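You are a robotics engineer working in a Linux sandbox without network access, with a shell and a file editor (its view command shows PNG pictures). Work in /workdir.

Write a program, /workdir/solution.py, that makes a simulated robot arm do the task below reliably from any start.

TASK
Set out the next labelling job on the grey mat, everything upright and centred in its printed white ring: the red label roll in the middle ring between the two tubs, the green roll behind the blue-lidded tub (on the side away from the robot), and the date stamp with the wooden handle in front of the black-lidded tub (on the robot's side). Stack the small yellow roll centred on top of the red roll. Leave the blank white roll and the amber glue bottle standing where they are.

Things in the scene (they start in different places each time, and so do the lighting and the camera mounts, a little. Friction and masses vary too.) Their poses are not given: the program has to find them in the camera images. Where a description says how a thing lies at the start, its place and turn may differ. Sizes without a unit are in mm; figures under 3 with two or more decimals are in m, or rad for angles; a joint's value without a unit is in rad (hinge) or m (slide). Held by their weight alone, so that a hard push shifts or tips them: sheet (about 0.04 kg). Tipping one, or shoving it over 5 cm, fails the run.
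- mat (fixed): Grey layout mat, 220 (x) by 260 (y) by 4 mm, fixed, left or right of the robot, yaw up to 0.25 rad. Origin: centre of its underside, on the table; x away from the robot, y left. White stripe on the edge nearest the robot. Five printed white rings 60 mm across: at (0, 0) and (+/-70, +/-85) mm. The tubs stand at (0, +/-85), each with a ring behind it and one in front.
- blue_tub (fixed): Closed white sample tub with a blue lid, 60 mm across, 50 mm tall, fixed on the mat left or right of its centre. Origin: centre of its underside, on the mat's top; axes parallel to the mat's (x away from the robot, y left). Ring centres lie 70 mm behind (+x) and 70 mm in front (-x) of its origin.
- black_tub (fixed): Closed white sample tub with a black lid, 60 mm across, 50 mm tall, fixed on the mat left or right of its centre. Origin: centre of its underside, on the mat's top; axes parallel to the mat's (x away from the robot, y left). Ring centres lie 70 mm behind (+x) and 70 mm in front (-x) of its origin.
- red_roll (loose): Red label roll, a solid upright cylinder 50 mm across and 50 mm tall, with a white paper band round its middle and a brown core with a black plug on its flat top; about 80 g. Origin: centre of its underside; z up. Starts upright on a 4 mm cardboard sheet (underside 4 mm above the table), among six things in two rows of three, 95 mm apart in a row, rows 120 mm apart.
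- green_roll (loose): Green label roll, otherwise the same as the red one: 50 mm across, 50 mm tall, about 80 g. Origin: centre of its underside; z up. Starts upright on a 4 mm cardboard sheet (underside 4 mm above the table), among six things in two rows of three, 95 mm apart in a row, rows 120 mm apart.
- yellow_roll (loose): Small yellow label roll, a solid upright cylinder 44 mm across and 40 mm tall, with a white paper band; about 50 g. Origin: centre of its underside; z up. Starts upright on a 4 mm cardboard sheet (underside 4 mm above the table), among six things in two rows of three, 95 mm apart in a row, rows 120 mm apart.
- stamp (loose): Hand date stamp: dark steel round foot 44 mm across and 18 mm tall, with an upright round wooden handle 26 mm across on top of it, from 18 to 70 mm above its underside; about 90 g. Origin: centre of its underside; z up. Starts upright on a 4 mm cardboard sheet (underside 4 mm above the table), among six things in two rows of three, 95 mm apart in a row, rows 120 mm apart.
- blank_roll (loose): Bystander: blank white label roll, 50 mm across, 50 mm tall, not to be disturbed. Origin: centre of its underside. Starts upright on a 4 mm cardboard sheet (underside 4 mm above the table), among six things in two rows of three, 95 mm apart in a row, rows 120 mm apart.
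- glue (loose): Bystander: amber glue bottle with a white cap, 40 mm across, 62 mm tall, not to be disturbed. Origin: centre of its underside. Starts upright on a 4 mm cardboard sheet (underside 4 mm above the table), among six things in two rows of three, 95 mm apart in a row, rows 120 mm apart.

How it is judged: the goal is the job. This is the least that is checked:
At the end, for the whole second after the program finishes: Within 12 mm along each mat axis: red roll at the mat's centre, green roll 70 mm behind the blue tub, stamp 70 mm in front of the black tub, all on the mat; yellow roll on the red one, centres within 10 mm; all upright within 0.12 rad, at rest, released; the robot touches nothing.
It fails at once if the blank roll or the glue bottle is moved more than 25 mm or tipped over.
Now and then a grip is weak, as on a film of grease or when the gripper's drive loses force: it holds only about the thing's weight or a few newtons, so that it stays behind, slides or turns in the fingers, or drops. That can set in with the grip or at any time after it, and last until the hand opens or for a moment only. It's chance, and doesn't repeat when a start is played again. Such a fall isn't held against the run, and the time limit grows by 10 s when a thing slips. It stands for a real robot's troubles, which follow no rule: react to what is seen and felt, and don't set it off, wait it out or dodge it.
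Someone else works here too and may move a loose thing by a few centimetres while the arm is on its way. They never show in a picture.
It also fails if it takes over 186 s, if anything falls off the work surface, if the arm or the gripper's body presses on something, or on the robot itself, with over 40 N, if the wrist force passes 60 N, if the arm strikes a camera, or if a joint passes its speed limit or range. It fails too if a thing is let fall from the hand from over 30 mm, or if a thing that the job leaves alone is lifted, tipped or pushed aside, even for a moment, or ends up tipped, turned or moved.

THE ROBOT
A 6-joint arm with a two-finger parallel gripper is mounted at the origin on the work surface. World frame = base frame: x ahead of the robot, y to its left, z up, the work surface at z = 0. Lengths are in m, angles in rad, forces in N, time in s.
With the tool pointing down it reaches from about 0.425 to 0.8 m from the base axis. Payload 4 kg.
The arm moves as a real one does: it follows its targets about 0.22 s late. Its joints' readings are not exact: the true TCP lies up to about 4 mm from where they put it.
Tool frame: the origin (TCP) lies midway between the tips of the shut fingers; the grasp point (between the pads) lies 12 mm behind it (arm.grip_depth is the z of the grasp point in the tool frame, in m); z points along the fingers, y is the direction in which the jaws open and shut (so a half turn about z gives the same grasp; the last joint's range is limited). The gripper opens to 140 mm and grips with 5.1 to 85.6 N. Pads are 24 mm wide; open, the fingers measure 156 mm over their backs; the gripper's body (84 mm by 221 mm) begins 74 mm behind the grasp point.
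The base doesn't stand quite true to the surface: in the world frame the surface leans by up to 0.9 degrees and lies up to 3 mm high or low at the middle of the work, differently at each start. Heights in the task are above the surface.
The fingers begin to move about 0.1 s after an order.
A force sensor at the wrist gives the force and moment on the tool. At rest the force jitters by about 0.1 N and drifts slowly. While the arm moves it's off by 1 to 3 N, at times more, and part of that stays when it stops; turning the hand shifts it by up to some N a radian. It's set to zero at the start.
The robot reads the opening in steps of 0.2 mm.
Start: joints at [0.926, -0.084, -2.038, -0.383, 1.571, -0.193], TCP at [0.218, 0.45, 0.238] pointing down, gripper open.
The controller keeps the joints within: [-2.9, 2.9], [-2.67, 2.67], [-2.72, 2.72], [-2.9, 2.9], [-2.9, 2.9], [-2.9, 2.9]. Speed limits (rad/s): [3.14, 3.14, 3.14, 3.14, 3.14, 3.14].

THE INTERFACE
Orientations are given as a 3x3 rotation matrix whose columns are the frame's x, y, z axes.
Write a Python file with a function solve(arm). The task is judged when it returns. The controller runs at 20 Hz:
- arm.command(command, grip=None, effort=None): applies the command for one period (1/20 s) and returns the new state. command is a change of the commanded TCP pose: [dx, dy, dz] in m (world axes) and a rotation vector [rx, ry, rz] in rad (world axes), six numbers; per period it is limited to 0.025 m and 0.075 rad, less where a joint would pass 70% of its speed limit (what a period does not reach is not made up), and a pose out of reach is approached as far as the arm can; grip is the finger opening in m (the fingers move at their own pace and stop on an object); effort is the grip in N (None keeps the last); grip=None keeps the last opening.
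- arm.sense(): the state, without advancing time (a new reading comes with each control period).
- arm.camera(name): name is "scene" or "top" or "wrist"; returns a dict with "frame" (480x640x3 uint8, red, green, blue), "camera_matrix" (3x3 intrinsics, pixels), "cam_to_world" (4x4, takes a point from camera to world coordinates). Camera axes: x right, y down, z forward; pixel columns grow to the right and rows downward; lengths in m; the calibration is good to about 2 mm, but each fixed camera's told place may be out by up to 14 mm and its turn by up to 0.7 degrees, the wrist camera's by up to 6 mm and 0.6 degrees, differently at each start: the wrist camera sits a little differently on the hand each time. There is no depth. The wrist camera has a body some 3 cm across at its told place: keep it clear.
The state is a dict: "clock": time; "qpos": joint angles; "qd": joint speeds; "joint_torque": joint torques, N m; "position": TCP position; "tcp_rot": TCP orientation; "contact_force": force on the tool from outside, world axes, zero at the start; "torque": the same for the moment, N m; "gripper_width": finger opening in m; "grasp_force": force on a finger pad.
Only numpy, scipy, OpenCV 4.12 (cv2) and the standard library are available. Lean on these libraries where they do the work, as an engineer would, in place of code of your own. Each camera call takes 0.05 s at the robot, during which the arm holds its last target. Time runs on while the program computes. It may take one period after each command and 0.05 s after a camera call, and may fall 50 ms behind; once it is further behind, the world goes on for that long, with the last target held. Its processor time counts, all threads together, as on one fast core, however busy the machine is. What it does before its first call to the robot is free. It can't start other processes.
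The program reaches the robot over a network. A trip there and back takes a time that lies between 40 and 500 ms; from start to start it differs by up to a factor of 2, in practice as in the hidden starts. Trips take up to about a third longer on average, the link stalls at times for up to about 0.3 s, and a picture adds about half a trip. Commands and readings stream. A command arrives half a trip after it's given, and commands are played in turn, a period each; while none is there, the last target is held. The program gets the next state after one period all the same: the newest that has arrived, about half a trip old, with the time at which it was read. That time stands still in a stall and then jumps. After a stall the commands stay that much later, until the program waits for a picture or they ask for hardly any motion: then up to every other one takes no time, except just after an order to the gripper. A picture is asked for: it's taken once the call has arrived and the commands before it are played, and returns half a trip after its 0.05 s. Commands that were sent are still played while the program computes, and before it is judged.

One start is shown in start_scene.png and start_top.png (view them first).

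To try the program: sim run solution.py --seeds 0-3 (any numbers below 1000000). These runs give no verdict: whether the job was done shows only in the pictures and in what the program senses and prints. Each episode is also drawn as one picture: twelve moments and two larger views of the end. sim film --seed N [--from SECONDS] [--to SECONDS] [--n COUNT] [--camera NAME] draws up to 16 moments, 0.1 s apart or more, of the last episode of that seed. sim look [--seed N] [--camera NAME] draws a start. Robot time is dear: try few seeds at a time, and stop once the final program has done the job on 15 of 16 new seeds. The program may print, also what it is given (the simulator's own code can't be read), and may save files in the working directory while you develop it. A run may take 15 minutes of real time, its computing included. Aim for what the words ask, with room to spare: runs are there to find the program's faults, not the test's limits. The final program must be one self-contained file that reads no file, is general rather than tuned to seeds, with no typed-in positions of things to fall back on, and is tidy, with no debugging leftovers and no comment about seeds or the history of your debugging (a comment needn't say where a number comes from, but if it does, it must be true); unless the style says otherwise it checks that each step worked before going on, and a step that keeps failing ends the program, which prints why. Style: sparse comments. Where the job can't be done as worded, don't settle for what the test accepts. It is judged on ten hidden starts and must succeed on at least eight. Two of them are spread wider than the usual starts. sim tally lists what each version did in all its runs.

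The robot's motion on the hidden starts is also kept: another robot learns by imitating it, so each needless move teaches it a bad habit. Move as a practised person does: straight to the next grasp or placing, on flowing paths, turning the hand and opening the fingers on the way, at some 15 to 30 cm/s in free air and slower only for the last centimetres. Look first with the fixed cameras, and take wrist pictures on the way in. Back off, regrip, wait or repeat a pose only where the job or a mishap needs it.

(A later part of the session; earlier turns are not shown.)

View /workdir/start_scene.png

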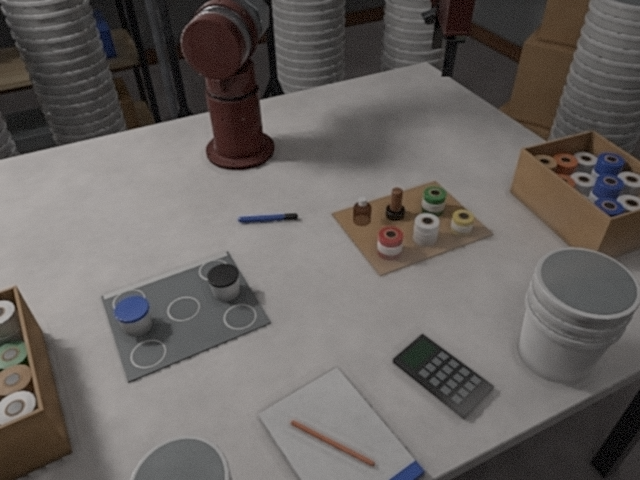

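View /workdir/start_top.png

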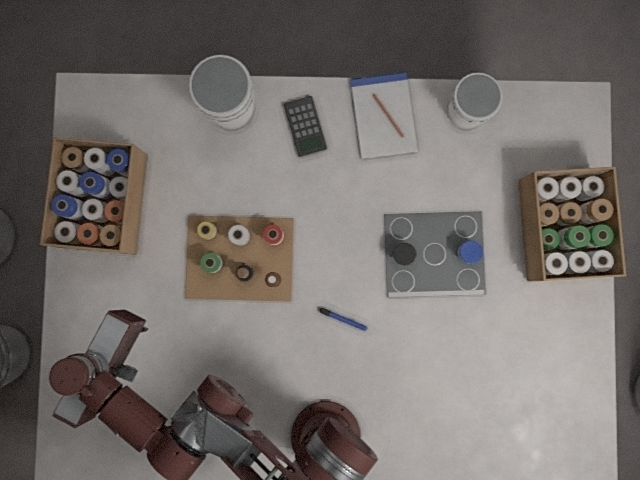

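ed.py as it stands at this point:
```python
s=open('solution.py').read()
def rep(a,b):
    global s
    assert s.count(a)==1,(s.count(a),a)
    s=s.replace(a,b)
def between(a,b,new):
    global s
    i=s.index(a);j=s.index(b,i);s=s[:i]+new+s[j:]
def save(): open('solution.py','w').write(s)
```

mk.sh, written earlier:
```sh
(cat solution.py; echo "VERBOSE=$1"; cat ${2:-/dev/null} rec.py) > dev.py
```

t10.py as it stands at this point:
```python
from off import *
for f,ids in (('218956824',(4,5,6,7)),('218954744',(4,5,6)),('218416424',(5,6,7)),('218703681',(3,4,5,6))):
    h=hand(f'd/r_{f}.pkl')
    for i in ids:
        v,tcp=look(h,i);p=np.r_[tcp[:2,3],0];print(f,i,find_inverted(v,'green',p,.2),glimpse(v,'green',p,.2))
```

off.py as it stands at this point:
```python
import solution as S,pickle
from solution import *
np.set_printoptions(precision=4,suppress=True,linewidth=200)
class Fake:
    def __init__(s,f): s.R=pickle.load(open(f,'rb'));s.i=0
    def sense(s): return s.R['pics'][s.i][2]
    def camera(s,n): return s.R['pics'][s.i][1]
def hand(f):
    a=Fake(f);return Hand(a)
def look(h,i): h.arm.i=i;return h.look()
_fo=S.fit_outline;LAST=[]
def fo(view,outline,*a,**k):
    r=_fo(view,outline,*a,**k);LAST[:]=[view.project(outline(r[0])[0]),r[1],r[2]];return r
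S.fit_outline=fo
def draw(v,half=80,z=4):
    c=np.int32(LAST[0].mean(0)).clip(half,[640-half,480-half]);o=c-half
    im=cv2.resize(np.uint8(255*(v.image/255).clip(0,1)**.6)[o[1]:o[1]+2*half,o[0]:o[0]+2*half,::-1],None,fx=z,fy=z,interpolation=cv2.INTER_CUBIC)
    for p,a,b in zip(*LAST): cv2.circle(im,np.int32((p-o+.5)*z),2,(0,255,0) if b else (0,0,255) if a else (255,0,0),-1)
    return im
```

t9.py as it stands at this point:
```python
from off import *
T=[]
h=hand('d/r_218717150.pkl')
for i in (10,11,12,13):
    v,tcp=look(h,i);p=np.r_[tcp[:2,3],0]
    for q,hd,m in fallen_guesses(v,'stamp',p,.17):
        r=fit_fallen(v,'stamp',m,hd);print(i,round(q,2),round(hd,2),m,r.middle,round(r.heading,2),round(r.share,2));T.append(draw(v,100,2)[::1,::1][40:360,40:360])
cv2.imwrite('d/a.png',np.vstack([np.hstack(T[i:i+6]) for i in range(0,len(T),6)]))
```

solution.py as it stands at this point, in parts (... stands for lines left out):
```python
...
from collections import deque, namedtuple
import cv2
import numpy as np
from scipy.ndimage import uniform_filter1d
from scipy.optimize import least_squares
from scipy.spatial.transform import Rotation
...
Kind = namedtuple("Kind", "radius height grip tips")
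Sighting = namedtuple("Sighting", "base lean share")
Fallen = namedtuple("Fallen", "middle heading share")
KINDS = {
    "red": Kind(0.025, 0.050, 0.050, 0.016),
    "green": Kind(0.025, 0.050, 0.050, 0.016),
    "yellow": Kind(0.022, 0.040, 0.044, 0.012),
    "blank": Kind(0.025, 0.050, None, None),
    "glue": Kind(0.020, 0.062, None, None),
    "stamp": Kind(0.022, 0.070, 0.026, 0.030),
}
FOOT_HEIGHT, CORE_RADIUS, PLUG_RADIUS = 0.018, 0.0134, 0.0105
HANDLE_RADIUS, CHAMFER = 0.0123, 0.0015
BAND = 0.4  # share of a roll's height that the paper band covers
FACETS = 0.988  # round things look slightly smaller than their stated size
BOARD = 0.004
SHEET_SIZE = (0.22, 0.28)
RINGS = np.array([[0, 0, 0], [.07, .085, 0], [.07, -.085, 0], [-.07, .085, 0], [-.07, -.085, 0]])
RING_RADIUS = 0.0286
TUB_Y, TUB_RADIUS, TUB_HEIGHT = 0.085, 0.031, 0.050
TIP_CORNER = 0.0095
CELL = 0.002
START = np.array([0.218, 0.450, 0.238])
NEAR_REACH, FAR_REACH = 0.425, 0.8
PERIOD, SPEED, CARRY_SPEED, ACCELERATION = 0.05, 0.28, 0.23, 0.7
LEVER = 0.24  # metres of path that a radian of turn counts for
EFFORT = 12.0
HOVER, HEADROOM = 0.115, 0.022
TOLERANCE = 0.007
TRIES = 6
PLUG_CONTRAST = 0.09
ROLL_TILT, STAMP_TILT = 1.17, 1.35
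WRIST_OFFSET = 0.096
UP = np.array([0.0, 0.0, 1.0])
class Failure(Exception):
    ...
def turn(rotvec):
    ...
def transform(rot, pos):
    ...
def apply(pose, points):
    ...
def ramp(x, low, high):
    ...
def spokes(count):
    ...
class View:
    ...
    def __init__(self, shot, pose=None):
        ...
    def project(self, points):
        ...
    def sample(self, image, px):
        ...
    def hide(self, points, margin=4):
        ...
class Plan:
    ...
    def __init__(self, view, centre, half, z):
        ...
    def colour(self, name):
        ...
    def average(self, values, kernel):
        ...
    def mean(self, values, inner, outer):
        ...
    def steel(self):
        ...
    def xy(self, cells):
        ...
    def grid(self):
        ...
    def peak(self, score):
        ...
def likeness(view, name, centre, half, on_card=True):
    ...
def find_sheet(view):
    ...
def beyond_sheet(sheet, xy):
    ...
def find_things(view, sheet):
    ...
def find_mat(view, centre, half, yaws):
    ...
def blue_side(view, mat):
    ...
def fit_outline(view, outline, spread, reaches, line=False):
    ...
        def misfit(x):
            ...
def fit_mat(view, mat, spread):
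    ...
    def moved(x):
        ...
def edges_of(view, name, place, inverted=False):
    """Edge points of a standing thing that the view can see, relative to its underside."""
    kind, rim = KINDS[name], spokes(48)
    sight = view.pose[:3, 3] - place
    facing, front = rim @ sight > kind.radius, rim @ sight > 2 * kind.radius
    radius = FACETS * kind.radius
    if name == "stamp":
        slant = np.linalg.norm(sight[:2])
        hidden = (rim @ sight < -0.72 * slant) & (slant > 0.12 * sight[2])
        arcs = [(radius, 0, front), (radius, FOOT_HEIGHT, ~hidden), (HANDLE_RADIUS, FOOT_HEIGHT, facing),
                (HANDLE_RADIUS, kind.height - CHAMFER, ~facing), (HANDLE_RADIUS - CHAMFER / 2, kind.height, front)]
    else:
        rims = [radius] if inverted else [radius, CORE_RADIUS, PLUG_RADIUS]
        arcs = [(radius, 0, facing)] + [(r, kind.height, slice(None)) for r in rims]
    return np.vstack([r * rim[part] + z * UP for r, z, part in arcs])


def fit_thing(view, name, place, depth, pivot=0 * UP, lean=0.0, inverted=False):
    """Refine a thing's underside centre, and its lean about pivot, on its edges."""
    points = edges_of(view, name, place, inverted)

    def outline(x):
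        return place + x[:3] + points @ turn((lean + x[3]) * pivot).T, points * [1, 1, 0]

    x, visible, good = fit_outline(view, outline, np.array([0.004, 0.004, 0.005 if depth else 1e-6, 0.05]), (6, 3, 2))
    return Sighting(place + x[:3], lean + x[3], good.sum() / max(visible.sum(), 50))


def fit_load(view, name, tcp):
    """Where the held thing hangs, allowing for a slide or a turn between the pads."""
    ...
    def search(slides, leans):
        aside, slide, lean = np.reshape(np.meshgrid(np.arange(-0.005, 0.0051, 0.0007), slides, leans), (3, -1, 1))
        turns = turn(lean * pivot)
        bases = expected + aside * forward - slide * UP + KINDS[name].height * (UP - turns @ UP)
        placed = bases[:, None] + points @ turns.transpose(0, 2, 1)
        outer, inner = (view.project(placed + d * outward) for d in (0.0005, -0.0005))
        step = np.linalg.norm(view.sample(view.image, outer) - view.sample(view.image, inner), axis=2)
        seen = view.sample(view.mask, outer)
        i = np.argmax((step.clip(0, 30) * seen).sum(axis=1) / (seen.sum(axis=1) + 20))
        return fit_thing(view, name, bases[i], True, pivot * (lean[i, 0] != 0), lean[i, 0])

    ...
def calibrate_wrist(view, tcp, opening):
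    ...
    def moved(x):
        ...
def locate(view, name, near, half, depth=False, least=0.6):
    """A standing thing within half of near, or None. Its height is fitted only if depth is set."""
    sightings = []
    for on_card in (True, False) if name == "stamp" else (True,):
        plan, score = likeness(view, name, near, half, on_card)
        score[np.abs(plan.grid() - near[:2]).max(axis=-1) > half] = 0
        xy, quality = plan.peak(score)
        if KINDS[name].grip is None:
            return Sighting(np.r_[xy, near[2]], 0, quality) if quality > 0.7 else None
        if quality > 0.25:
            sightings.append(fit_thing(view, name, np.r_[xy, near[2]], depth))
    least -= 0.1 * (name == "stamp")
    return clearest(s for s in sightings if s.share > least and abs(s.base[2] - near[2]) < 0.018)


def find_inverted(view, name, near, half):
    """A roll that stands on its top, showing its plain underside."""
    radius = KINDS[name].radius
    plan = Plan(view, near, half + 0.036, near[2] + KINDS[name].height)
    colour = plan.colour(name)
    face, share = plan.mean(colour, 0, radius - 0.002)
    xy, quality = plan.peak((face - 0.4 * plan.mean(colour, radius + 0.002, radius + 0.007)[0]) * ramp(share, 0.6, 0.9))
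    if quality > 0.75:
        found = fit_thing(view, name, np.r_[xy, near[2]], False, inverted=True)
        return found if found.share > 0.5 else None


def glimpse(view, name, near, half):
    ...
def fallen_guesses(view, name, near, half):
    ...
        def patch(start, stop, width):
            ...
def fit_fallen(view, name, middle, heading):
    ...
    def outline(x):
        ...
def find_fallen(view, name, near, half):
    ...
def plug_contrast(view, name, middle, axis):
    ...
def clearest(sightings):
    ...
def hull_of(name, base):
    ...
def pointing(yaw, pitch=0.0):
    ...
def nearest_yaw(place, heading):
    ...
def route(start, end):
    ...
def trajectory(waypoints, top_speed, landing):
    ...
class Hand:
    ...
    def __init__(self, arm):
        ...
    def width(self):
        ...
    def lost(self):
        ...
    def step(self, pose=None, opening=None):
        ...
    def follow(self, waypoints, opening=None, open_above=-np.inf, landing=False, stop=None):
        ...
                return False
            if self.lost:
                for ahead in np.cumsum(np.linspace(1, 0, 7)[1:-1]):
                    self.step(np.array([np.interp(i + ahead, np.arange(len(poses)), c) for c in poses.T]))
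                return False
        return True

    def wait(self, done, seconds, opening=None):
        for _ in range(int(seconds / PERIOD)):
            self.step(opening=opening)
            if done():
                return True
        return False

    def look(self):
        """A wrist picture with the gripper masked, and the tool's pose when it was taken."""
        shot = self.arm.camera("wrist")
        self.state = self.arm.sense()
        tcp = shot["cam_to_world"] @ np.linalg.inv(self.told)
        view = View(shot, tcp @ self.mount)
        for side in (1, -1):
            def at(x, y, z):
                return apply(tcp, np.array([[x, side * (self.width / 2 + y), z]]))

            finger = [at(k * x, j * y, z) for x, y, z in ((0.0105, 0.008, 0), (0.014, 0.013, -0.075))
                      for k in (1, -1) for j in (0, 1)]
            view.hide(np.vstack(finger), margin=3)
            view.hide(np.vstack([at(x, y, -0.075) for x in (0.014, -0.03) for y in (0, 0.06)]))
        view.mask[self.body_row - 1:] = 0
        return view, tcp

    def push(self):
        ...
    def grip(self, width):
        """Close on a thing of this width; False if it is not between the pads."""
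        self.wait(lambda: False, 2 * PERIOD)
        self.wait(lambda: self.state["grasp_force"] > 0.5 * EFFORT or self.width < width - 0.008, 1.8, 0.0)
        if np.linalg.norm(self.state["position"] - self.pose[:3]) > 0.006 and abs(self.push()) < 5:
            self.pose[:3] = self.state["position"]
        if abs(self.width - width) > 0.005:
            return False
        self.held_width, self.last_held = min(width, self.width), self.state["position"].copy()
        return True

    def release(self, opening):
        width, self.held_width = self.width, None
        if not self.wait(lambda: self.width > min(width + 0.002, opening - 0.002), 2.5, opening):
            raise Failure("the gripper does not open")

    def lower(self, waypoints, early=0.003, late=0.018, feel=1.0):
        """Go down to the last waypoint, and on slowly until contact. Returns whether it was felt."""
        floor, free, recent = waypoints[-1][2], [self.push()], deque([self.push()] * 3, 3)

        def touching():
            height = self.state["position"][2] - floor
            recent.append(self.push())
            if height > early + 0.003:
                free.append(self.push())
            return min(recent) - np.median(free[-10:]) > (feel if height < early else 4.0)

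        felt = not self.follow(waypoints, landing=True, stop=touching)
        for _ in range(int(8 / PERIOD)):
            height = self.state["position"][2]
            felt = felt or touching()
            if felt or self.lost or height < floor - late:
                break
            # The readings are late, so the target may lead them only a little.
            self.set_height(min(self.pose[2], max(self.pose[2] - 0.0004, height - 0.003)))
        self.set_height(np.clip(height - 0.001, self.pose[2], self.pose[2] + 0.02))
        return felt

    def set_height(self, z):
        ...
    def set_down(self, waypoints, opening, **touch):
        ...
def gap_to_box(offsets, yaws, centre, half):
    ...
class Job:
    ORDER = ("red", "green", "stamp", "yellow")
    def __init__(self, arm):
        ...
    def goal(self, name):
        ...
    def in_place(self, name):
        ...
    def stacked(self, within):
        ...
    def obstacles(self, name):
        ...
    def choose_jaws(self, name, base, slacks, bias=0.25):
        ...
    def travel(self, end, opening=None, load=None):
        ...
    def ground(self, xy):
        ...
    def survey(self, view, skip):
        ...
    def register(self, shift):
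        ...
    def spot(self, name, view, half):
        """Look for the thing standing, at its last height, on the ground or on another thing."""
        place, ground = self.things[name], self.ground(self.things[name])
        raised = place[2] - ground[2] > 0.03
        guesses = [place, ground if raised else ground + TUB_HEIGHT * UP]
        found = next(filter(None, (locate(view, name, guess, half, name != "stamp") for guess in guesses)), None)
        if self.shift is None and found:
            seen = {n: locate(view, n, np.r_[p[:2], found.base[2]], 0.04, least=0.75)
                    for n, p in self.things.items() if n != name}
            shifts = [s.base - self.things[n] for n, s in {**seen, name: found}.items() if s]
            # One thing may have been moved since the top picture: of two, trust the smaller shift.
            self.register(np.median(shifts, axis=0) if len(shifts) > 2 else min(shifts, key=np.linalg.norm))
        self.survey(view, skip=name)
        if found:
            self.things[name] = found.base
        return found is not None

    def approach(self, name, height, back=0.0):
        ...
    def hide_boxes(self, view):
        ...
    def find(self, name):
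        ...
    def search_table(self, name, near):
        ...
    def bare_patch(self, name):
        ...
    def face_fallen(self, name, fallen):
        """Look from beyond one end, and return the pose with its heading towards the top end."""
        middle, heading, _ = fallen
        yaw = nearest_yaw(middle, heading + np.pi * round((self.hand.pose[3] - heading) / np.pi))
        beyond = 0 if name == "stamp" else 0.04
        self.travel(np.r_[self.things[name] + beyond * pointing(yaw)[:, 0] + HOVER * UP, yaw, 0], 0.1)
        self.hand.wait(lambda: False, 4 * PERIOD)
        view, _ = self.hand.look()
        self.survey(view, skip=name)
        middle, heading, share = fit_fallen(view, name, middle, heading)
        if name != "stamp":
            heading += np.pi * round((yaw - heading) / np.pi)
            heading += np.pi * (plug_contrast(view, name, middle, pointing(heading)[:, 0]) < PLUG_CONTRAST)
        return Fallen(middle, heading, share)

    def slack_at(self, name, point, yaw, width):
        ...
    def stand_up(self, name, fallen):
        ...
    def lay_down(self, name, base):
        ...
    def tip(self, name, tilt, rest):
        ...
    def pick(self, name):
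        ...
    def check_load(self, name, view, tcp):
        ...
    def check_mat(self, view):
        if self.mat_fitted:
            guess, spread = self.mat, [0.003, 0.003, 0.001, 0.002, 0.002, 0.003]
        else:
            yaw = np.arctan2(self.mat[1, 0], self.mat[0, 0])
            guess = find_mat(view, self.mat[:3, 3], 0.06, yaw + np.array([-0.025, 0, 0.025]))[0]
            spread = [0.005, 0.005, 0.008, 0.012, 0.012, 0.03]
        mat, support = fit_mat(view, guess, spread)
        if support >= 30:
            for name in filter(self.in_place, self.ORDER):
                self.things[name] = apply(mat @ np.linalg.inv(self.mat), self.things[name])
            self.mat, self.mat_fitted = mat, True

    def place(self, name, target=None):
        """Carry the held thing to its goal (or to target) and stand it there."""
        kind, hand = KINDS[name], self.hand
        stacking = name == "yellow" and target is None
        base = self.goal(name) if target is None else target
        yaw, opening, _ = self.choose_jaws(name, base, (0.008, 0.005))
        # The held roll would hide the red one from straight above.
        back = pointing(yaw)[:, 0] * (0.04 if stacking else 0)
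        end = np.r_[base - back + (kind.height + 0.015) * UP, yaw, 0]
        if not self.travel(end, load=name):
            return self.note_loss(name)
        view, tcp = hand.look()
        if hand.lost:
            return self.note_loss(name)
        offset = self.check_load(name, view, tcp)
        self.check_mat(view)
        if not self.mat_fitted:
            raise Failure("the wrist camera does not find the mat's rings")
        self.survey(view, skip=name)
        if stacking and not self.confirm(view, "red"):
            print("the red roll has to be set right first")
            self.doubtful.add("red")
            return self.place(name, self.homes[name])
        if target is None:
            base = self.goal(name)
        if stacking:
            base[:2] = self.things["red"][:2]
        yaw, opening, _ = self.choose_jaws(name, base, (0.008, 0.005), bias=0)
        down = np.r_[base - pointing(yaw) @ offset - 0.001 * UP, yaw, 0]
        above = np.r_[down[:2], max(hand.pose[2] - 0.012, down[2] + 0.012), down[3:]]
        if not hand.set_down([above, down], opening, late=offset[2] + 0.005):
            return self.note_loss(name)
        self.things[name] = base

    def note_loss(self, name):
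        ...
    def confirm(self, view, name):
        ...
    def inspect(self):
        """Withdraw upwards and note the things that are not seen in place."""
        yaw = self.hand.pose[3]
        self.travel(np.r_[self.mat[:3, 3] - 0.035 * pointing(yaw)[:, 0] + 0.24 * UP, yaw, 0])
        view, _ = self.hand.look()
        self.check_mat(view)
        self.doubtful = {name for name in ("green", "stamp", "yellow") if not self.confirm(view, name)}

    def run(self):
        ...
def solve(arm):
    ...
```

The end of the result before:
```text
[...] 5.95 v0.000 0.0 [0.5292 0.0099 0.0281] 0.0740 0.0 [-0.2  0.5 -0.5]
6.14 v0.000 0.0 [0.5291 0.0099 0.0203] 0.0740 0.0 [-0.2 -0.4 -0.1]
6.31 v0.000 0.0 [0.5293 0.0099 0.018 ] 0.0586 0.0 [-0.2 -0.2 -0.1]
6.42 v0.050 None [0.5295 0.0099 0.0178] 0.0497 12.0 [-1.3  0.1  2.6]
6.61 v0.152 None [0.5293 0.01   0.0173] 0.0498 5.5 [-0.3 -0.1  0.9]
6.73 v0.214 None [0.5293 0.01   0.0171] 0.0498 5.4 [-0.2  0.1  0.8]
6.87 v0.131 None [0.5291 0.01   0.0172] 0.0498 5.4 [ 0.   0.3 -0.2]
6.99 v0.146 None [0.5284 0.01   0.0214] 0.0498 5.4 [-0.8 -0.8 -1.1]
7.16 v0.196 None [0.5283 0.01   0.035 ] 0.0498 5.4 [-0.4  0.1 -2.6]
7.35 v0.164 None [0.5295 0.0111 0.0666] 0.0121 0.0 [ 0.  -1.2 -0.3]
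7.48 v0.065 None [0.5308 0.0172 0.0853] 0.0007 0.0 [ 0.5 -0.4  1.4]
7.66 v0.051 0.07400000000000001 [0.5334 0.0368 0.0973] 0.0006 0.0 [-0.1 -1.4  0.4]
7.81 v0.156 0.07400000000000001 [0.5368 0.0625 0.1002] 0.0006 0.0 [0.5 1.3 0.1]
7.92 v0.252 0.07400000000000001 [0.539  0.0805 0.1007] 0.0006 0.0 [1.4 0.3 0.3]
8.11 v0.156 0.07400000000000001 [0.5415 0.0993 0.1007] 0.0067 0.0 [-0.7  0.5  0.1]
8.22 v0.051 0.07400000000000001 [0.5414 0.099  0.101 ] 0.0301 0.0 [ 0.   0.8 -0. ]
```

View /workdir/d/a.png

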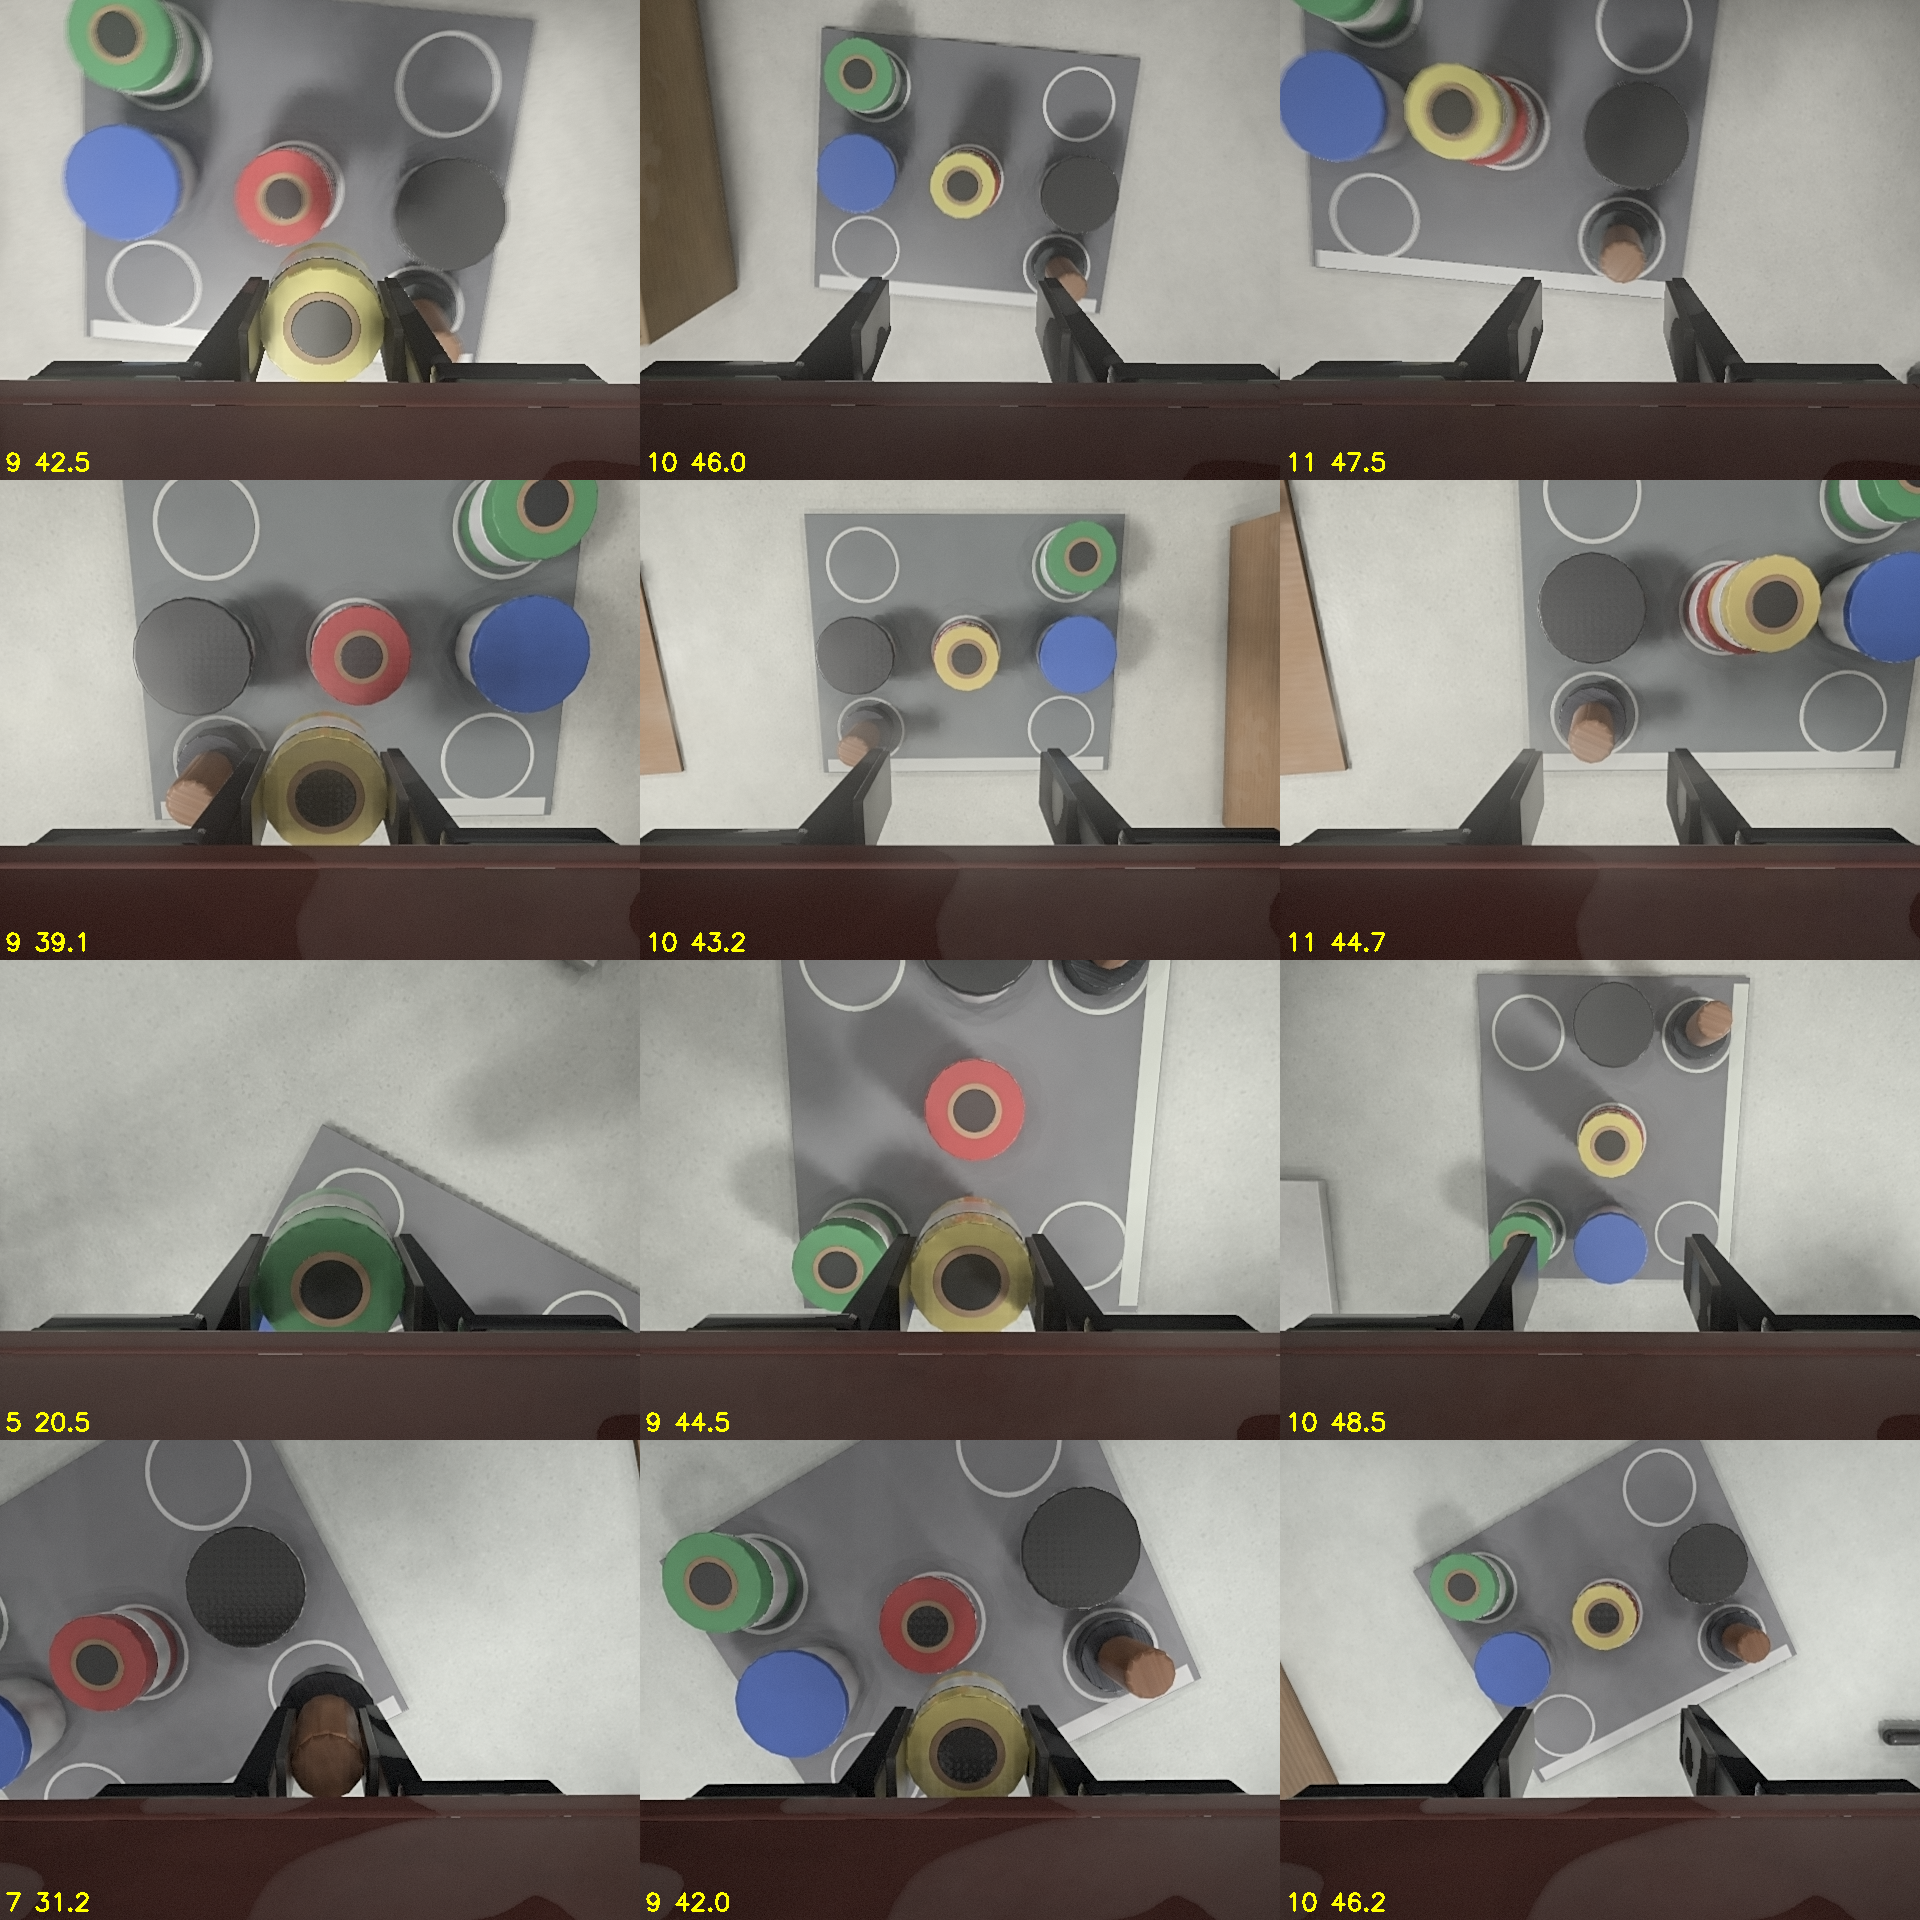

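```bash
cd /workdir; python3 - <<'E'
from ed import *
between('        """Look for the thing standing, at','        if self.shift is None and found','''        """Look for the thing standing: at its last height, on the ground or on top of something."""
        place, depth = self.things[name], name != "stamp"
        ground = self.ground(place)
        found = locate(view, name, place, half, depth)
        if not found and place[2] - ground[2] > 0.03:
            found = locate(view, name, ground, half, depth)
        for x, y, radius, top in self.obstacles(name):
            if not found and np.hypot(x - place[0], y - place[1]) < half:
                found = locate(view, name, np.array([x, y, top]), radius, depth, least=0.75)
''')
rep('''        shot = self.arm.camera("wrist")
        self.state''','''        self.pause(SETTLE)
        shot = self.arm.camera("wrist")
        self.state''')
rep('''    def wait(self''','''    def pause(self, periods):
        for _ in range(periods):
            self.step()

    def wait(self''')
rep('self.wait(lambda: False, 2 * PERIOD)','self.pause(2)')
rep('        self.hand.wait(lambda: False, 4 * PERIOD)\n','')
rep('TRIES = 6','SETTLE = 3  # periods for the lagging arm to slow down enough for a sharp picture\nTRIES = 6')
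rep(' - 0.001 * UP, yaw, 0]',', yaw, 0]')
rep('+ 0.24 * UP, yaw, 0])','+ 0.24 * UP, yaw, 0], OPEN)')
rep('EFFORT = 12.0','EFFORT, OPEN = 12.0, 0.14')
rep('if support >= 30:','if support >= (14 if self.mat_fitted else 30):')
rep('early=0.003','early=0.004')
rep('arcs = [(radius, 0, front), (radius, FOOT_HEIGHT, ~hidden)','arcs = [(radius-FB, 0, front), (radius-FC, FOOT_HEIGHT, ~hidden)')
rep('BAND = 0.4','FB=FC=0\nBAND = 0.4')
save()
E
cat > t11.py <<'E'
from off import *
D=[]
for f,true in (('219276188',31.8),('219261745',28.6),('219260345',27.4),('219261342',28.5),('219298643',32.3),('219295595',28),('219294335',28.1),('219304093',30.8)):
    h=hand(f'd/r_{f}.pkl');h.pause=lambda n:0
    i=[i for i,p in enumerate(h.arm.R['pics']) if .02<p[2]['gripper_width']<.03][0];D.append((*look(h,i),true))
for FB,FC,HR in ((0,0,.0123),(.0004,0,.0123),(0,.0004,.0123),(.0004,.0004,.0123),(.0004,.0004,.012),(0,0,.012),(.0007,.0007,.0123),(0,0,.0126)):
    S.FB,S.FC,S.HANDLE_RADIUS=FB,FC,HR;o=[]
    for v,tcp,t in D:
        r=fit_load(v,'stamp',tcp);x=(r.base-tcp[:3,3])@tcp[:3,:3]*1000;o.append((x[0],x[2]-t,r.share))
    o=np.array(o);print(FB,FC,HR,o.mean(0),o.std(0))
E
sed -i 's/    a=Fake(f);return Hand(a)/    a=Fake(f);h=Hand(a);h.pause=lambda n:0;return h/' off.py; python3 t11.py
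```

```text
0 0 0.0123 [-0.7944  3.361   0.7905] [0.9292 1.2993 0.0521]
0.0004 0 0.0123 [-0.3861  2.4812  0.793 ] [0.8487 1.2089 0.0509]
0 0.0004 0.0123 [-0.6732  3.0454  0.71  ] [0.9952 1.394  0.0691]
0.0004 0.0004 0.0123 [-0.0079  1.5037  0.7251] [0.9717 1.5931 0.0496]
0.0004 0.0004 0.012 [0.0542 1.4264 0.7763] [0.8843 1.245  0.0646]
0 0 0.012 [-0.5918  2.8849  0.8432] [0.823  1.568  0.0658]
0.0007 0.0007 0.0123 [ 0.8339 -1.1721  0.719 ] [0.9571 2.5654 0.0475]
0 0 0.0126 [-0.7894  3.136   0.7416] [1.0472 2.0617 0.0459]
```

```bash
cd /workdir; sed -i 's/^for FB,FC,HR in .*/for FB,FC,HR in ((.0004,0,.012),(.0007,0,.012),(.0007,.0002,.012),(.0005,.0002,.012),(.001,0,.012),(.0007,.0002,.0118)):/' t11.py; cat >> t11.py <<'E'
import glob
E=[]
for f in glob.glob('d/r_2192*')+glob.glob('d/r_2193*'):
    h=hand(f)
    for i,p in enumerate(h.arm.R['pics']):
        if i>5 and p[2]['grasp_force']<1 and i<12:
            v,tcp=look(h,i);r=locate(v,'stamp',np.r_[tcp[:2,3],.002],.1,True,least=.4)
            if r:E.append((v,r.base))
for FB,FC,HR in ((0,0,.0123),(.0004,0,.012),(.0007,0,.012),(.0005,.0002,.012)):
    S.FB,S.FC,S.HANDLE_RADIUS=FB,FC,HR;print(FB,FC,HR,np.sort([fit_thing(v,'stamp',b,True).share for v,b in E]).round(2))
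E
python3 t11.py
```

```text
0.0004 0 0.012 [-0.2676  2.1626  0.8276] [0.7869 1.2806 0.0648]
0.0007 0 0.012 [-0.0945  1.8898  0.7947] [0.8264 1.3183 0.0749]
0.0007 0.0002 0.012 [0.1541 1.2481 0.7977] [0.7965 1.1671 0.0763]
0.0005 0.0002 0.012 [-0.0196  1.6283  0.8077] [0.8236 1.2523 0.0802]
0.001 0 0.012 [-0.0049  1.714   0.7415] [0.833  1.2581 0.0671]
0.0007 0.0002 0.0118 [0.2661 0.9329 0.8157] [0.7787 1.6776 0.0571]
0 0 0.0123 [0.45 0.51 0.57 0.57 0.69 0.72 0.73 0.74 0.77 0.83 0.83 0.86 0.88 0.9 ]
0.0004 0 0.012 [0.4  0.53 0.57 0.57 0.6  0.66 0.69 0.73 0.75 0.77 0.78 0.82 0.84 0.93]
0.0007 0 0.012 [0.4  0.53 0.54 0.59 0.65 0.71 0.73 0.73 0.77 0.78 0.78 0.81 0.86 0.88]
0.0005 0.0002 0.012 [0.41 0.52 0.58 0.59 0.66 0.68 0.7  0.74 0.77 0.8  0.81 0.82 0.86 0.92]
```

```bash
cd /workdir; python3 - <<'E'
from ed import *
rep('FB=FC=0\n','');rep('radius-FB','radius - CHAMFER / 3');rep('radius-FC','radius');rep('0.0123, 0.0015','0.0121, 0.0015')
save()
E
cat > t12.py <<'E'
from off import *
import glob
for f,ids in [('d/r_218717150.pkl',(10,11,12,13)),('d/r_219001191.pkl',(9,10))]+[(f,(6,7,10,11)) for f in glob.glob('d/r_2192*')+glob.glob('d/r_2193*')]:
    h=hand(f)
    for i in ids:
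        if i>=len(h.arm.R['pics']) or h.arm.R['pics'][i][2]['grasp_force']>1: continue
        v,tcp=look(h,i);n=np.r_[tcp[:2,3],.001];o=[]
        for c in (1,0):
            P,sc=likeness(v,'stamp',n,.15,c);xy,q=P.peak(sc);r=fit_thing(v,'stamp',np.r_[xy,.001],False);o.append(np.r_[xy,q,r.share].round(2))
        print(f[4:13],i,*o)
E
python3 t12.py
```

```text
218717150 10 [0.51 0.19 0.43 0.3 ] [0.51 0.14 0.59 0.38]
218717150 11 [0.49 0.14 0.41 0.29] [0.37 0.14 0.28 0.2 ]
218717150 12 [0.49 0.14 0.4  0.25] [0.37 0.14 0.28 0.21]
218717150 13 [0.49 0.18 0.29 0.3 ] [0.52 0.15 0.59 0.36]
219001191 9 [0.52 0.02 0.31 0.27] [0.52 0.01 0.45 0.24]
219001191 10 [0.54 0.   0.24 0.36] [ 0.54 -0.    0.75  0.35]
219260345 6 [ 0.49 -0.16  0.59  0.79] [ 0.47 -0.16  0.1   0.39]
219260345 10 [0.46 0.41 0.38 0.82] [0.46 0.41 0.8  0.82]
219294335 6 [0.62 0.22 0.49 0.66] [0.67 0.14 0.23 0.13]
219294335 10 [ 0.51 -0.19  0.24  0.5 ] [ 0.59 -0.29  0.35  0.27]
219294335 11 [ 0.51 -0.19  0.33  0.42] [ 0.51 -0.19  0.54  0.7 ]
219261745 6 [0.5  0.21 0.53 0.76] [0.49 0.18 0.1  0.26]
219261745 10 [ 0.55 -0.5   0.44  0.27] [ 0.66 -0.5   0.74  0.23]
219261342 6 [0.54 0.21 0.55 0.75] [0.58 0.18 0.13 0.25]
219261342 10 [ 0.45 -0.4   0.36  0.82] [ 0.45 -0.4   0.55  0.82]
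219295595 6 [ 0.45 -0.2   0.62  0.86] [ 0.58 -0.27  0.01  0.09]
219295595 10 [0.46 0.31 0.34 0.38] [0.45 0.32 0.74 0.7 ]
219276188 6 [ 0.48 -0.26  0.56  0.7 ] [ 0.61 -0.3   0.2   0.17]
219276188 10 [0.66 0.48 0.36 0.1 ] [0.45 0.22 0.23 0.48]
219276188 11 [0.45 0.22 0.34 0.55] [0.45 0.22 0.48 0.65]
219298643 7 [ 0.64 -0.07  0.53  0.75] [ 0.55 -0.2   0.11  0.13]
219298643 11 [0.5  0.25 0.37 0.48] [0.49 0.25 0.49 0.65]
219304093 6 [ 0.57 -0.14  0.58  0.92] [ 0.62 -0.12  0.2   0.26]
219304093 10 [0.46 0.13 0.41 0.82] [0.46 0.12 0.69 0.82]
```

```bash
cd /workdir; python3 - <<'E'
from ed import *
between('    least -= 0.1 *','def find_inverted','''    least -= 0.08 * (name == "stamp")
    found = clearest(s for s in sightings if s.share > least and abs(s.base[2] - near[2]) < 0.016)
    if not found or depth:
        return found
    sight = found.base + KINDS[name].height / 2 * UP - view.pose[:3, 3]
    return found._replace(base=found.base + sight * (near[2] - found.base[2]) / sight[2])


''')
rep('sightings.append(fit_thing(view, name, np.r_[xy, near[2]], depth))','sightings.append(fit_thing(view, name, np.r_[xy, near[2]]))')
rep('def fit_thing(view, name, place, depth, pivot','def fit_thing(view, name, place, pivot')
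rep('0.005 if depth else 1e-6','0.005')
rep('bases[i], True, pivot','bases[i], pivot')
rep('near[2]], False, inverted=True)\n        return found if found.share > 0.5 else None','near[2]], inverted=True)\n        return found if found.share > 0.5 and abs(found.base[2] - near[2]) < 0.016 else None')
rep('Its height is fitted only if depth is set.','It keeps the height of near unless depth is set.')
save()
E
sed -i "s/np.r_\[xy,.001\],False)/np.r_[xy,.001])/; s/q,r.share\]/q,r.share,r.base[2]*1000]/" t12.py; python3 t12.py; sh mk.sh 0;  sim run dev.py --seeds 100,108-113 | grep -v -e "spot .* True {}" -e drawn -e register -e "spot red True {'red"
```

```text
218717150 10 [0.51 0.19 0.43 0.32 7.61] [0.51 0.14 0.59 0.35 1.71]
218717150 11 [  0.49   0.14   0.41   0.39 -28.22] [0.37 0.14 0.28 0.19 2.71]
218717150 12 [0.49 0.14 0.4  0.23 5.02] [ 0.37  0.14  0.28  0.22 -2.18]
218717150 13 [  0.49   0.18   0.29   0.33 -16.41] [ 0.52  0.15  0.59  0.42 18.14]
219001191 9 [ 0.52  0.02  0.31  0.24 14.2 ] [ 0.52  0.01  0.45  0.24 -2.15]
219001191 10 [ 0.54  0.    0.24  0.3  18.59] [ 0.54 -0.    0.75  0.37 -0.9 ]
219260345 6 [ 0.49 -0.16  0.59  0.79 -1.5 ] [ 0.47 -0.16  0.1   0.39 -5.98]
219260345 10 [ 0.46  0.41  0.38  0.68 24.72] [ 0.46  0.41  0.8   0.69 24.28]
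219294335 6 [0.62 0.22 0.49 0.67 5.94] [ 0.67  0.14  0.23  0.16 -1.92]
219294335 10 [ 0.51 -0.19  0.24  0.53 53.26] [ 0.59 -0.29  0.35  0.3  11.32]
219294335 11 [ 0.51 -0.19  0.33  0.59 36.57] [ 0.51 -0.19  0.54  0.7   1.58]
219261745 6 [ 0.5   0.21  0.53  0.81 -0.68] [ 0.49  0.18  0.1   0.28 -8.78]
219261745 10 [ 0.55 -0.5   0.44  0.3   1.11] [ 0.66 -0.5   0.74  0.24  1.45]
219261342 6 [ 0.54  0.21  0.55  0.78 -3.12] [ 0.58  0.18  0.13  0.3  -2.7 ]
219261342 10 [ 0.45 -0.4   0.36  0.8   0.88] [ 0.45 -0.4   0.55  0.83 -0.27]
219295595 6 [ 0.45 -0.2   0.62  0.87  2.02] [ 0.58 -0.27  0.01  0.05 -0.15]
219295595 10 [ 0.46  0.31  0.34  0.6  41.25] [0.45 0.32 0.74 0.7  1.01]
219276188 6 [ 0.48 -0.26  0.56  0.7   1.06] [ 0.61 -0.3   0.2   0.17  0.64]
219276188 10 [ 0.66  0.48  0.36  0.1  -0.49] [ 0.45  0.22  0.23  0.55 12.65]
219276188 11 [ 0.45  0.22  0.34  0.55 16.97] [ 0.45  0.22  0.48  0.67 -2.96]
219298643 7 [ 0.64 -0.07  0.53  0.73 -1.35] [  0.55  -0.2    0.11   0.16 -10.97]
219298643 11 [ 0.5   0.25  0.37  0.67 26.22] [ 0.49  0.25  0.49  0.66 15.86]
219304093 6 [ 0.57 -0.14  0.58  0.9   0.23] [ 0.62 -0.12  0.2   0.26  0.98]
219304093 10 [ 0.46  0.13  0.41  0.7  21.45] [ 0.46  0.12  0.69  0.66 19.97]
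seed 100: ran (50.71 s, 0.9 s of it while the program computed)
  peaks (forces smoothed over 0.04 s; joint_speed as a share of its limit): {'wrist_N': 11.4, 'joint_speed': 0.25}
  printed:
    9.8 check_load ('red', array([0.0008, 0.0001, 0.015 ]))
    11.7 lower (True, 'dz 1.0', array([-1.6396, -0.0214,  4.1854]))
    20.1 check_load ('green', array([ 0.0013, -0.0002,  0.0148]))
    22.6 lower (True, 'dz -1.3', array([-1.499 , -0.341 ,  4.1451]))
    31.9 check_load ('stamp', array([-0.0008, -0.0003,  0.0324]))
    34.2 lower (True, 'dz -1.9', array([-1.9923, -0.0262,  6.0307]))
    37.8 spot yellow True {'blank': array([6., 2., 0.])}
    43.5 check_load ('yellow', array([-0.0001, -0.0001,  0.0112]))
    45.6 lower (True, 'dz 0.3', array([-1.617 , -0.0017,  5.4924]))
    47.7 inspect ({'stamp'}, {'red': array([ 1.7,  1.1, -0. ]), 'green': array([ 2.2,  1.2, -0. ]), 'stamp': array([ 0.,  0., -0.]), 'yellow': array([ 2.8,  2.1, -0. ])})
    the job is set out
    d/r_219454256.pkl
seed 108: ran (47.0 s, 0.92 s of it while the program computed)
  peaks (forces smoothed over 0.04 s; joint_speed as a share of its limit): {'wrist_N': 11.41, 'joint_speed': 0.22}
  printed:
    9.3 check_load ('red', array([0.0005, 0.0002, 0.0155]))
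    11.3 lower (True, 'dz 0.5', array([-0.1313, -0.4784,  2.928 ]))
    20.8 check_load ('green', array([0.0009, 0.0001, 0.0142]))
    23.2 lower (True, 'dz -0.0', array([-0.7173, -0.7556,  4.8578]))
    31.1 check_load ('stamp', array([ 0.0003, -0.0003,  0.0286]))
    33.2 lower (True, 'dz 0.2', array([-1.3905, -0.9066,  5.9927]))
    41.2 check_load ('yellow', array([0.0006, 0.0001, 0.0112]))
    43.3 lower (True, 'dz 0.7', array([-1.1026, -0.6469,  4.2209]))
    45.6 inspect (set(), {'red': array([ 1.3,  0.4, -0. ]), 'green': array([1.7, 0.8, 0. ]), 'stamp': array([ 1.8, -0.4,  0. ]), 'yellow': array([3.4, 0.9, 0. ])})
    the job is set out
    d/r_219449166.pkl
seed 109: ran (47.48 s, 0.95 s of it while the program computed)
  peaks (forces smoothed over 0.04 s; joint_speed as a share of its limit): {'wrist_N': 9.94, 'joint_speed': 0.25}
  printed:
    9.8 check_load ('red', array([ 0.0001, -0.0006,  0.0144]))
    12.1 lower (True, 'dz 0.1', array([-2.3935,  0.9321,  7.0367]))
    20.1 check_load ('green', array([ 0.0007, -0.0004,  0.0139]))
    22.4 lower (True, 'dz 0.6', array([-1.0922,  0.3017,  3.2059]))
    30.9 check_load ('stamp', array([-0.0007, -0.0002,  0.0327]))
    33.7 lower (True, 'dz -2.9', array([-0.9382,  0.8548,  4.6701]))
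    41.6 check_load ('yellow', array([ 0.0003, -0.0005,  0.0104]))
    43.8 lower (True, 'dz 0.4', array([-1.3306,  0.7153,  3.3092]))
    46.0 inspect (set(), {'red': array([ 2.2, -0.6,  0. ]), 'green': array([ 1.6, -0.9, -0. ]), 'stamp': array([ 1.5, -0.8, -0. ]), 'yellow': array([ 4. , -2.4,  0. ])})
    the job is set out
    d/r_219449957.pkl
seed 110: ran (49.93 s, 0.9 s of it while the program computed)
  peaks (forces smoothed over 0.04 s; joint_speed as a share of its limit): {'wrist_N': 11.72, 'joint_speed': 0.27}
  printed:
    9.7 check_load ('red', array([-0.0005,  0.0002,  0.0162]))
    12.0 lower (True, 'dz 0.0', array([-2.1449,  0.9086,  6.1364]))
    20.2 check_load ('green', array([ 0.0001, -0.    ,  0.015 ]))
    22.6 lower (True, 'dz -0.5', array([-1.6803,  0.638 ,  2.9309]))
    31.9 check_load ('stamp', array([ 0.0004, -0.    ,  0.0282]))
    33.4 lower (True, 'dz 1.8', array([-0.6677, -0.0877, -0.2127]))
    43.6 check_load ('yellow', array([-0.0001, -0.0002,  0.0111]))
    46.2 lower (True, 'dz -0.4', array([-1.8161,  1.1793,  5.1297]))
    48.5 inspect (set(), {'red': array([ 1.4, -0.8,  0. ]), 'green': array([ 2.2, -0.5, -0. ]), 'stamp': array([ 0. , -0.3, -0. ]), 'yellow': array([ 3.8, -1.5,  0. ])})
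    the job is set out
    d/r_219451523.pkl
seed 111: ran (47.58 s, 0.97 s of it while the program computed)
  peaks (forces smoothed over 0.04 s; joint_speed as a share of its limit): {'wrist_N': 14.5, 'joint_speed': 0.34}
  printed:
    9.6 check_load ('red', array([-0.0002,  0.0001,  0.0152]))
    11.6 lower (True, 'dz -0.1', array([-1.8408, -0.6842,  6.9087]))
    19.9 check_load ('green', array([0.0002, 0.0001, 0.0146]))
    22.1 lower (True, 'dz 0.1', array([-1.3859, -0.6384,  4.4522]))
    30.1 check_load ('stamp', array([-0.0003,  0.0001,  0.0309]))
    32.7 lower (True, 'dz -2.6', array([-0.93  , -0.2899,  5.4709]))
    39.8 check_load ('yellow', array([-0.0001,  0.    ,  0.0111]))
    42.3 lower (True, 'dz -0.5', array([-2.3011, -0.6189,  7.5506]))
    44.5 inspect ({'stamp'}, {'red': array([ 2.1,  0.7, -0. ]), 'green': array([ 2.4,  0.2, -0. ]), 'stamp': array([ 2.1,  1. , -0. ]), 'yellow': array([ 4.3,  0.9, -0. ])})
    the job is set out
    d/r_219476127.pkl
seed 112: ran (53.75 s, 0.84 s of it while the program computed)
  peaks (forces smoothed over 0.04 s; joint_speed as a share of its limit): {'wrist_N': 12.36, 'joint_speed': 0.25}
  printed:
    11.1 check_load ('red', array([0.0017, 0.0001, 0.0129]))
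    13.0 lower (True, 'dz 1.2', array([-0.0528, -0.2784,  0.9855]))
    22.2 check_load ('green', array([ 0.0012, -0.0002,  0.0138]))
    24.6 lower (True, 'dz 0.0', array([-0.6103, -0.4378,  2.5844]))
    34.3 check_load ('stamp', array([ 0.0001, -0.    ,  0.0285]))
    36.7 lower (True, 'dz -0.7', array([-1.0642, -0.2602,  6.3762]))
    45.8 check_load ('yellow', array([ 0.0007, -0.0001,  0.0102]))
    48.1 lower (True, 'dz 0.5', array([-0.9213, -0.9949,  5.7334]))
    50.5 inspect ({'stamp'}, {'red': array([ 0. ,  0.9, -0. ]), 'green': array([2. , 1.6, 0. ]), 'stamp': array([-0.,  0.,  0.]), 'yellow': array([ 2.1,  1.9, -0. ])})
    the job is set out
    d/r_219482707.pkl
seed 113: ran (53.08 s, 1.0 s of it while the program computed)
  peaks (forces smoothed over 0.04 s; joint_speed as a share of its limit): {'wrist_N': 10.11, 'joint_speed': 0.22}
  printed:
    11.2 check_load ('red', array([ 0.0009, -0.0003,  0.0152]))
    13.4 lower (True, 'dz 0.0', array([-1.4539,  0.0143,  5.4701]))
    21.8 check_load ('green', array([ 0.0007, -0.0003,  0.0144]))
    24.0 lower (True, 'dz 0.3', array([-1.254 , -0.1143,  2.8496]))
    32.3 check_load ('stamp', array([-0.0006, -0.0004,  0.0344]))
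    35.7 lower (True, 'dz -5.6', array([-1.5431, -0.8496,  7.1157]))
    45.5 check_load ('yellow', array([ 0.0002, -0.0004,  0.0109]))
    47.7 lower (True, 'dz 0.4', array([-0.8142, -0.4178,  4.0029]))
    50.0 inspect ({'stamp'}, {'red': array([ 1.5, -0.1, -0. ]), 'green': array([ 2.2, -0.6,  0. ]), 'stamp': array([2.8, 0.7, 0. ]), 'yellow': array([3.6, 0. , 0. ])})
    the job is set out
    d/r_219481334.pkl
7 run
```

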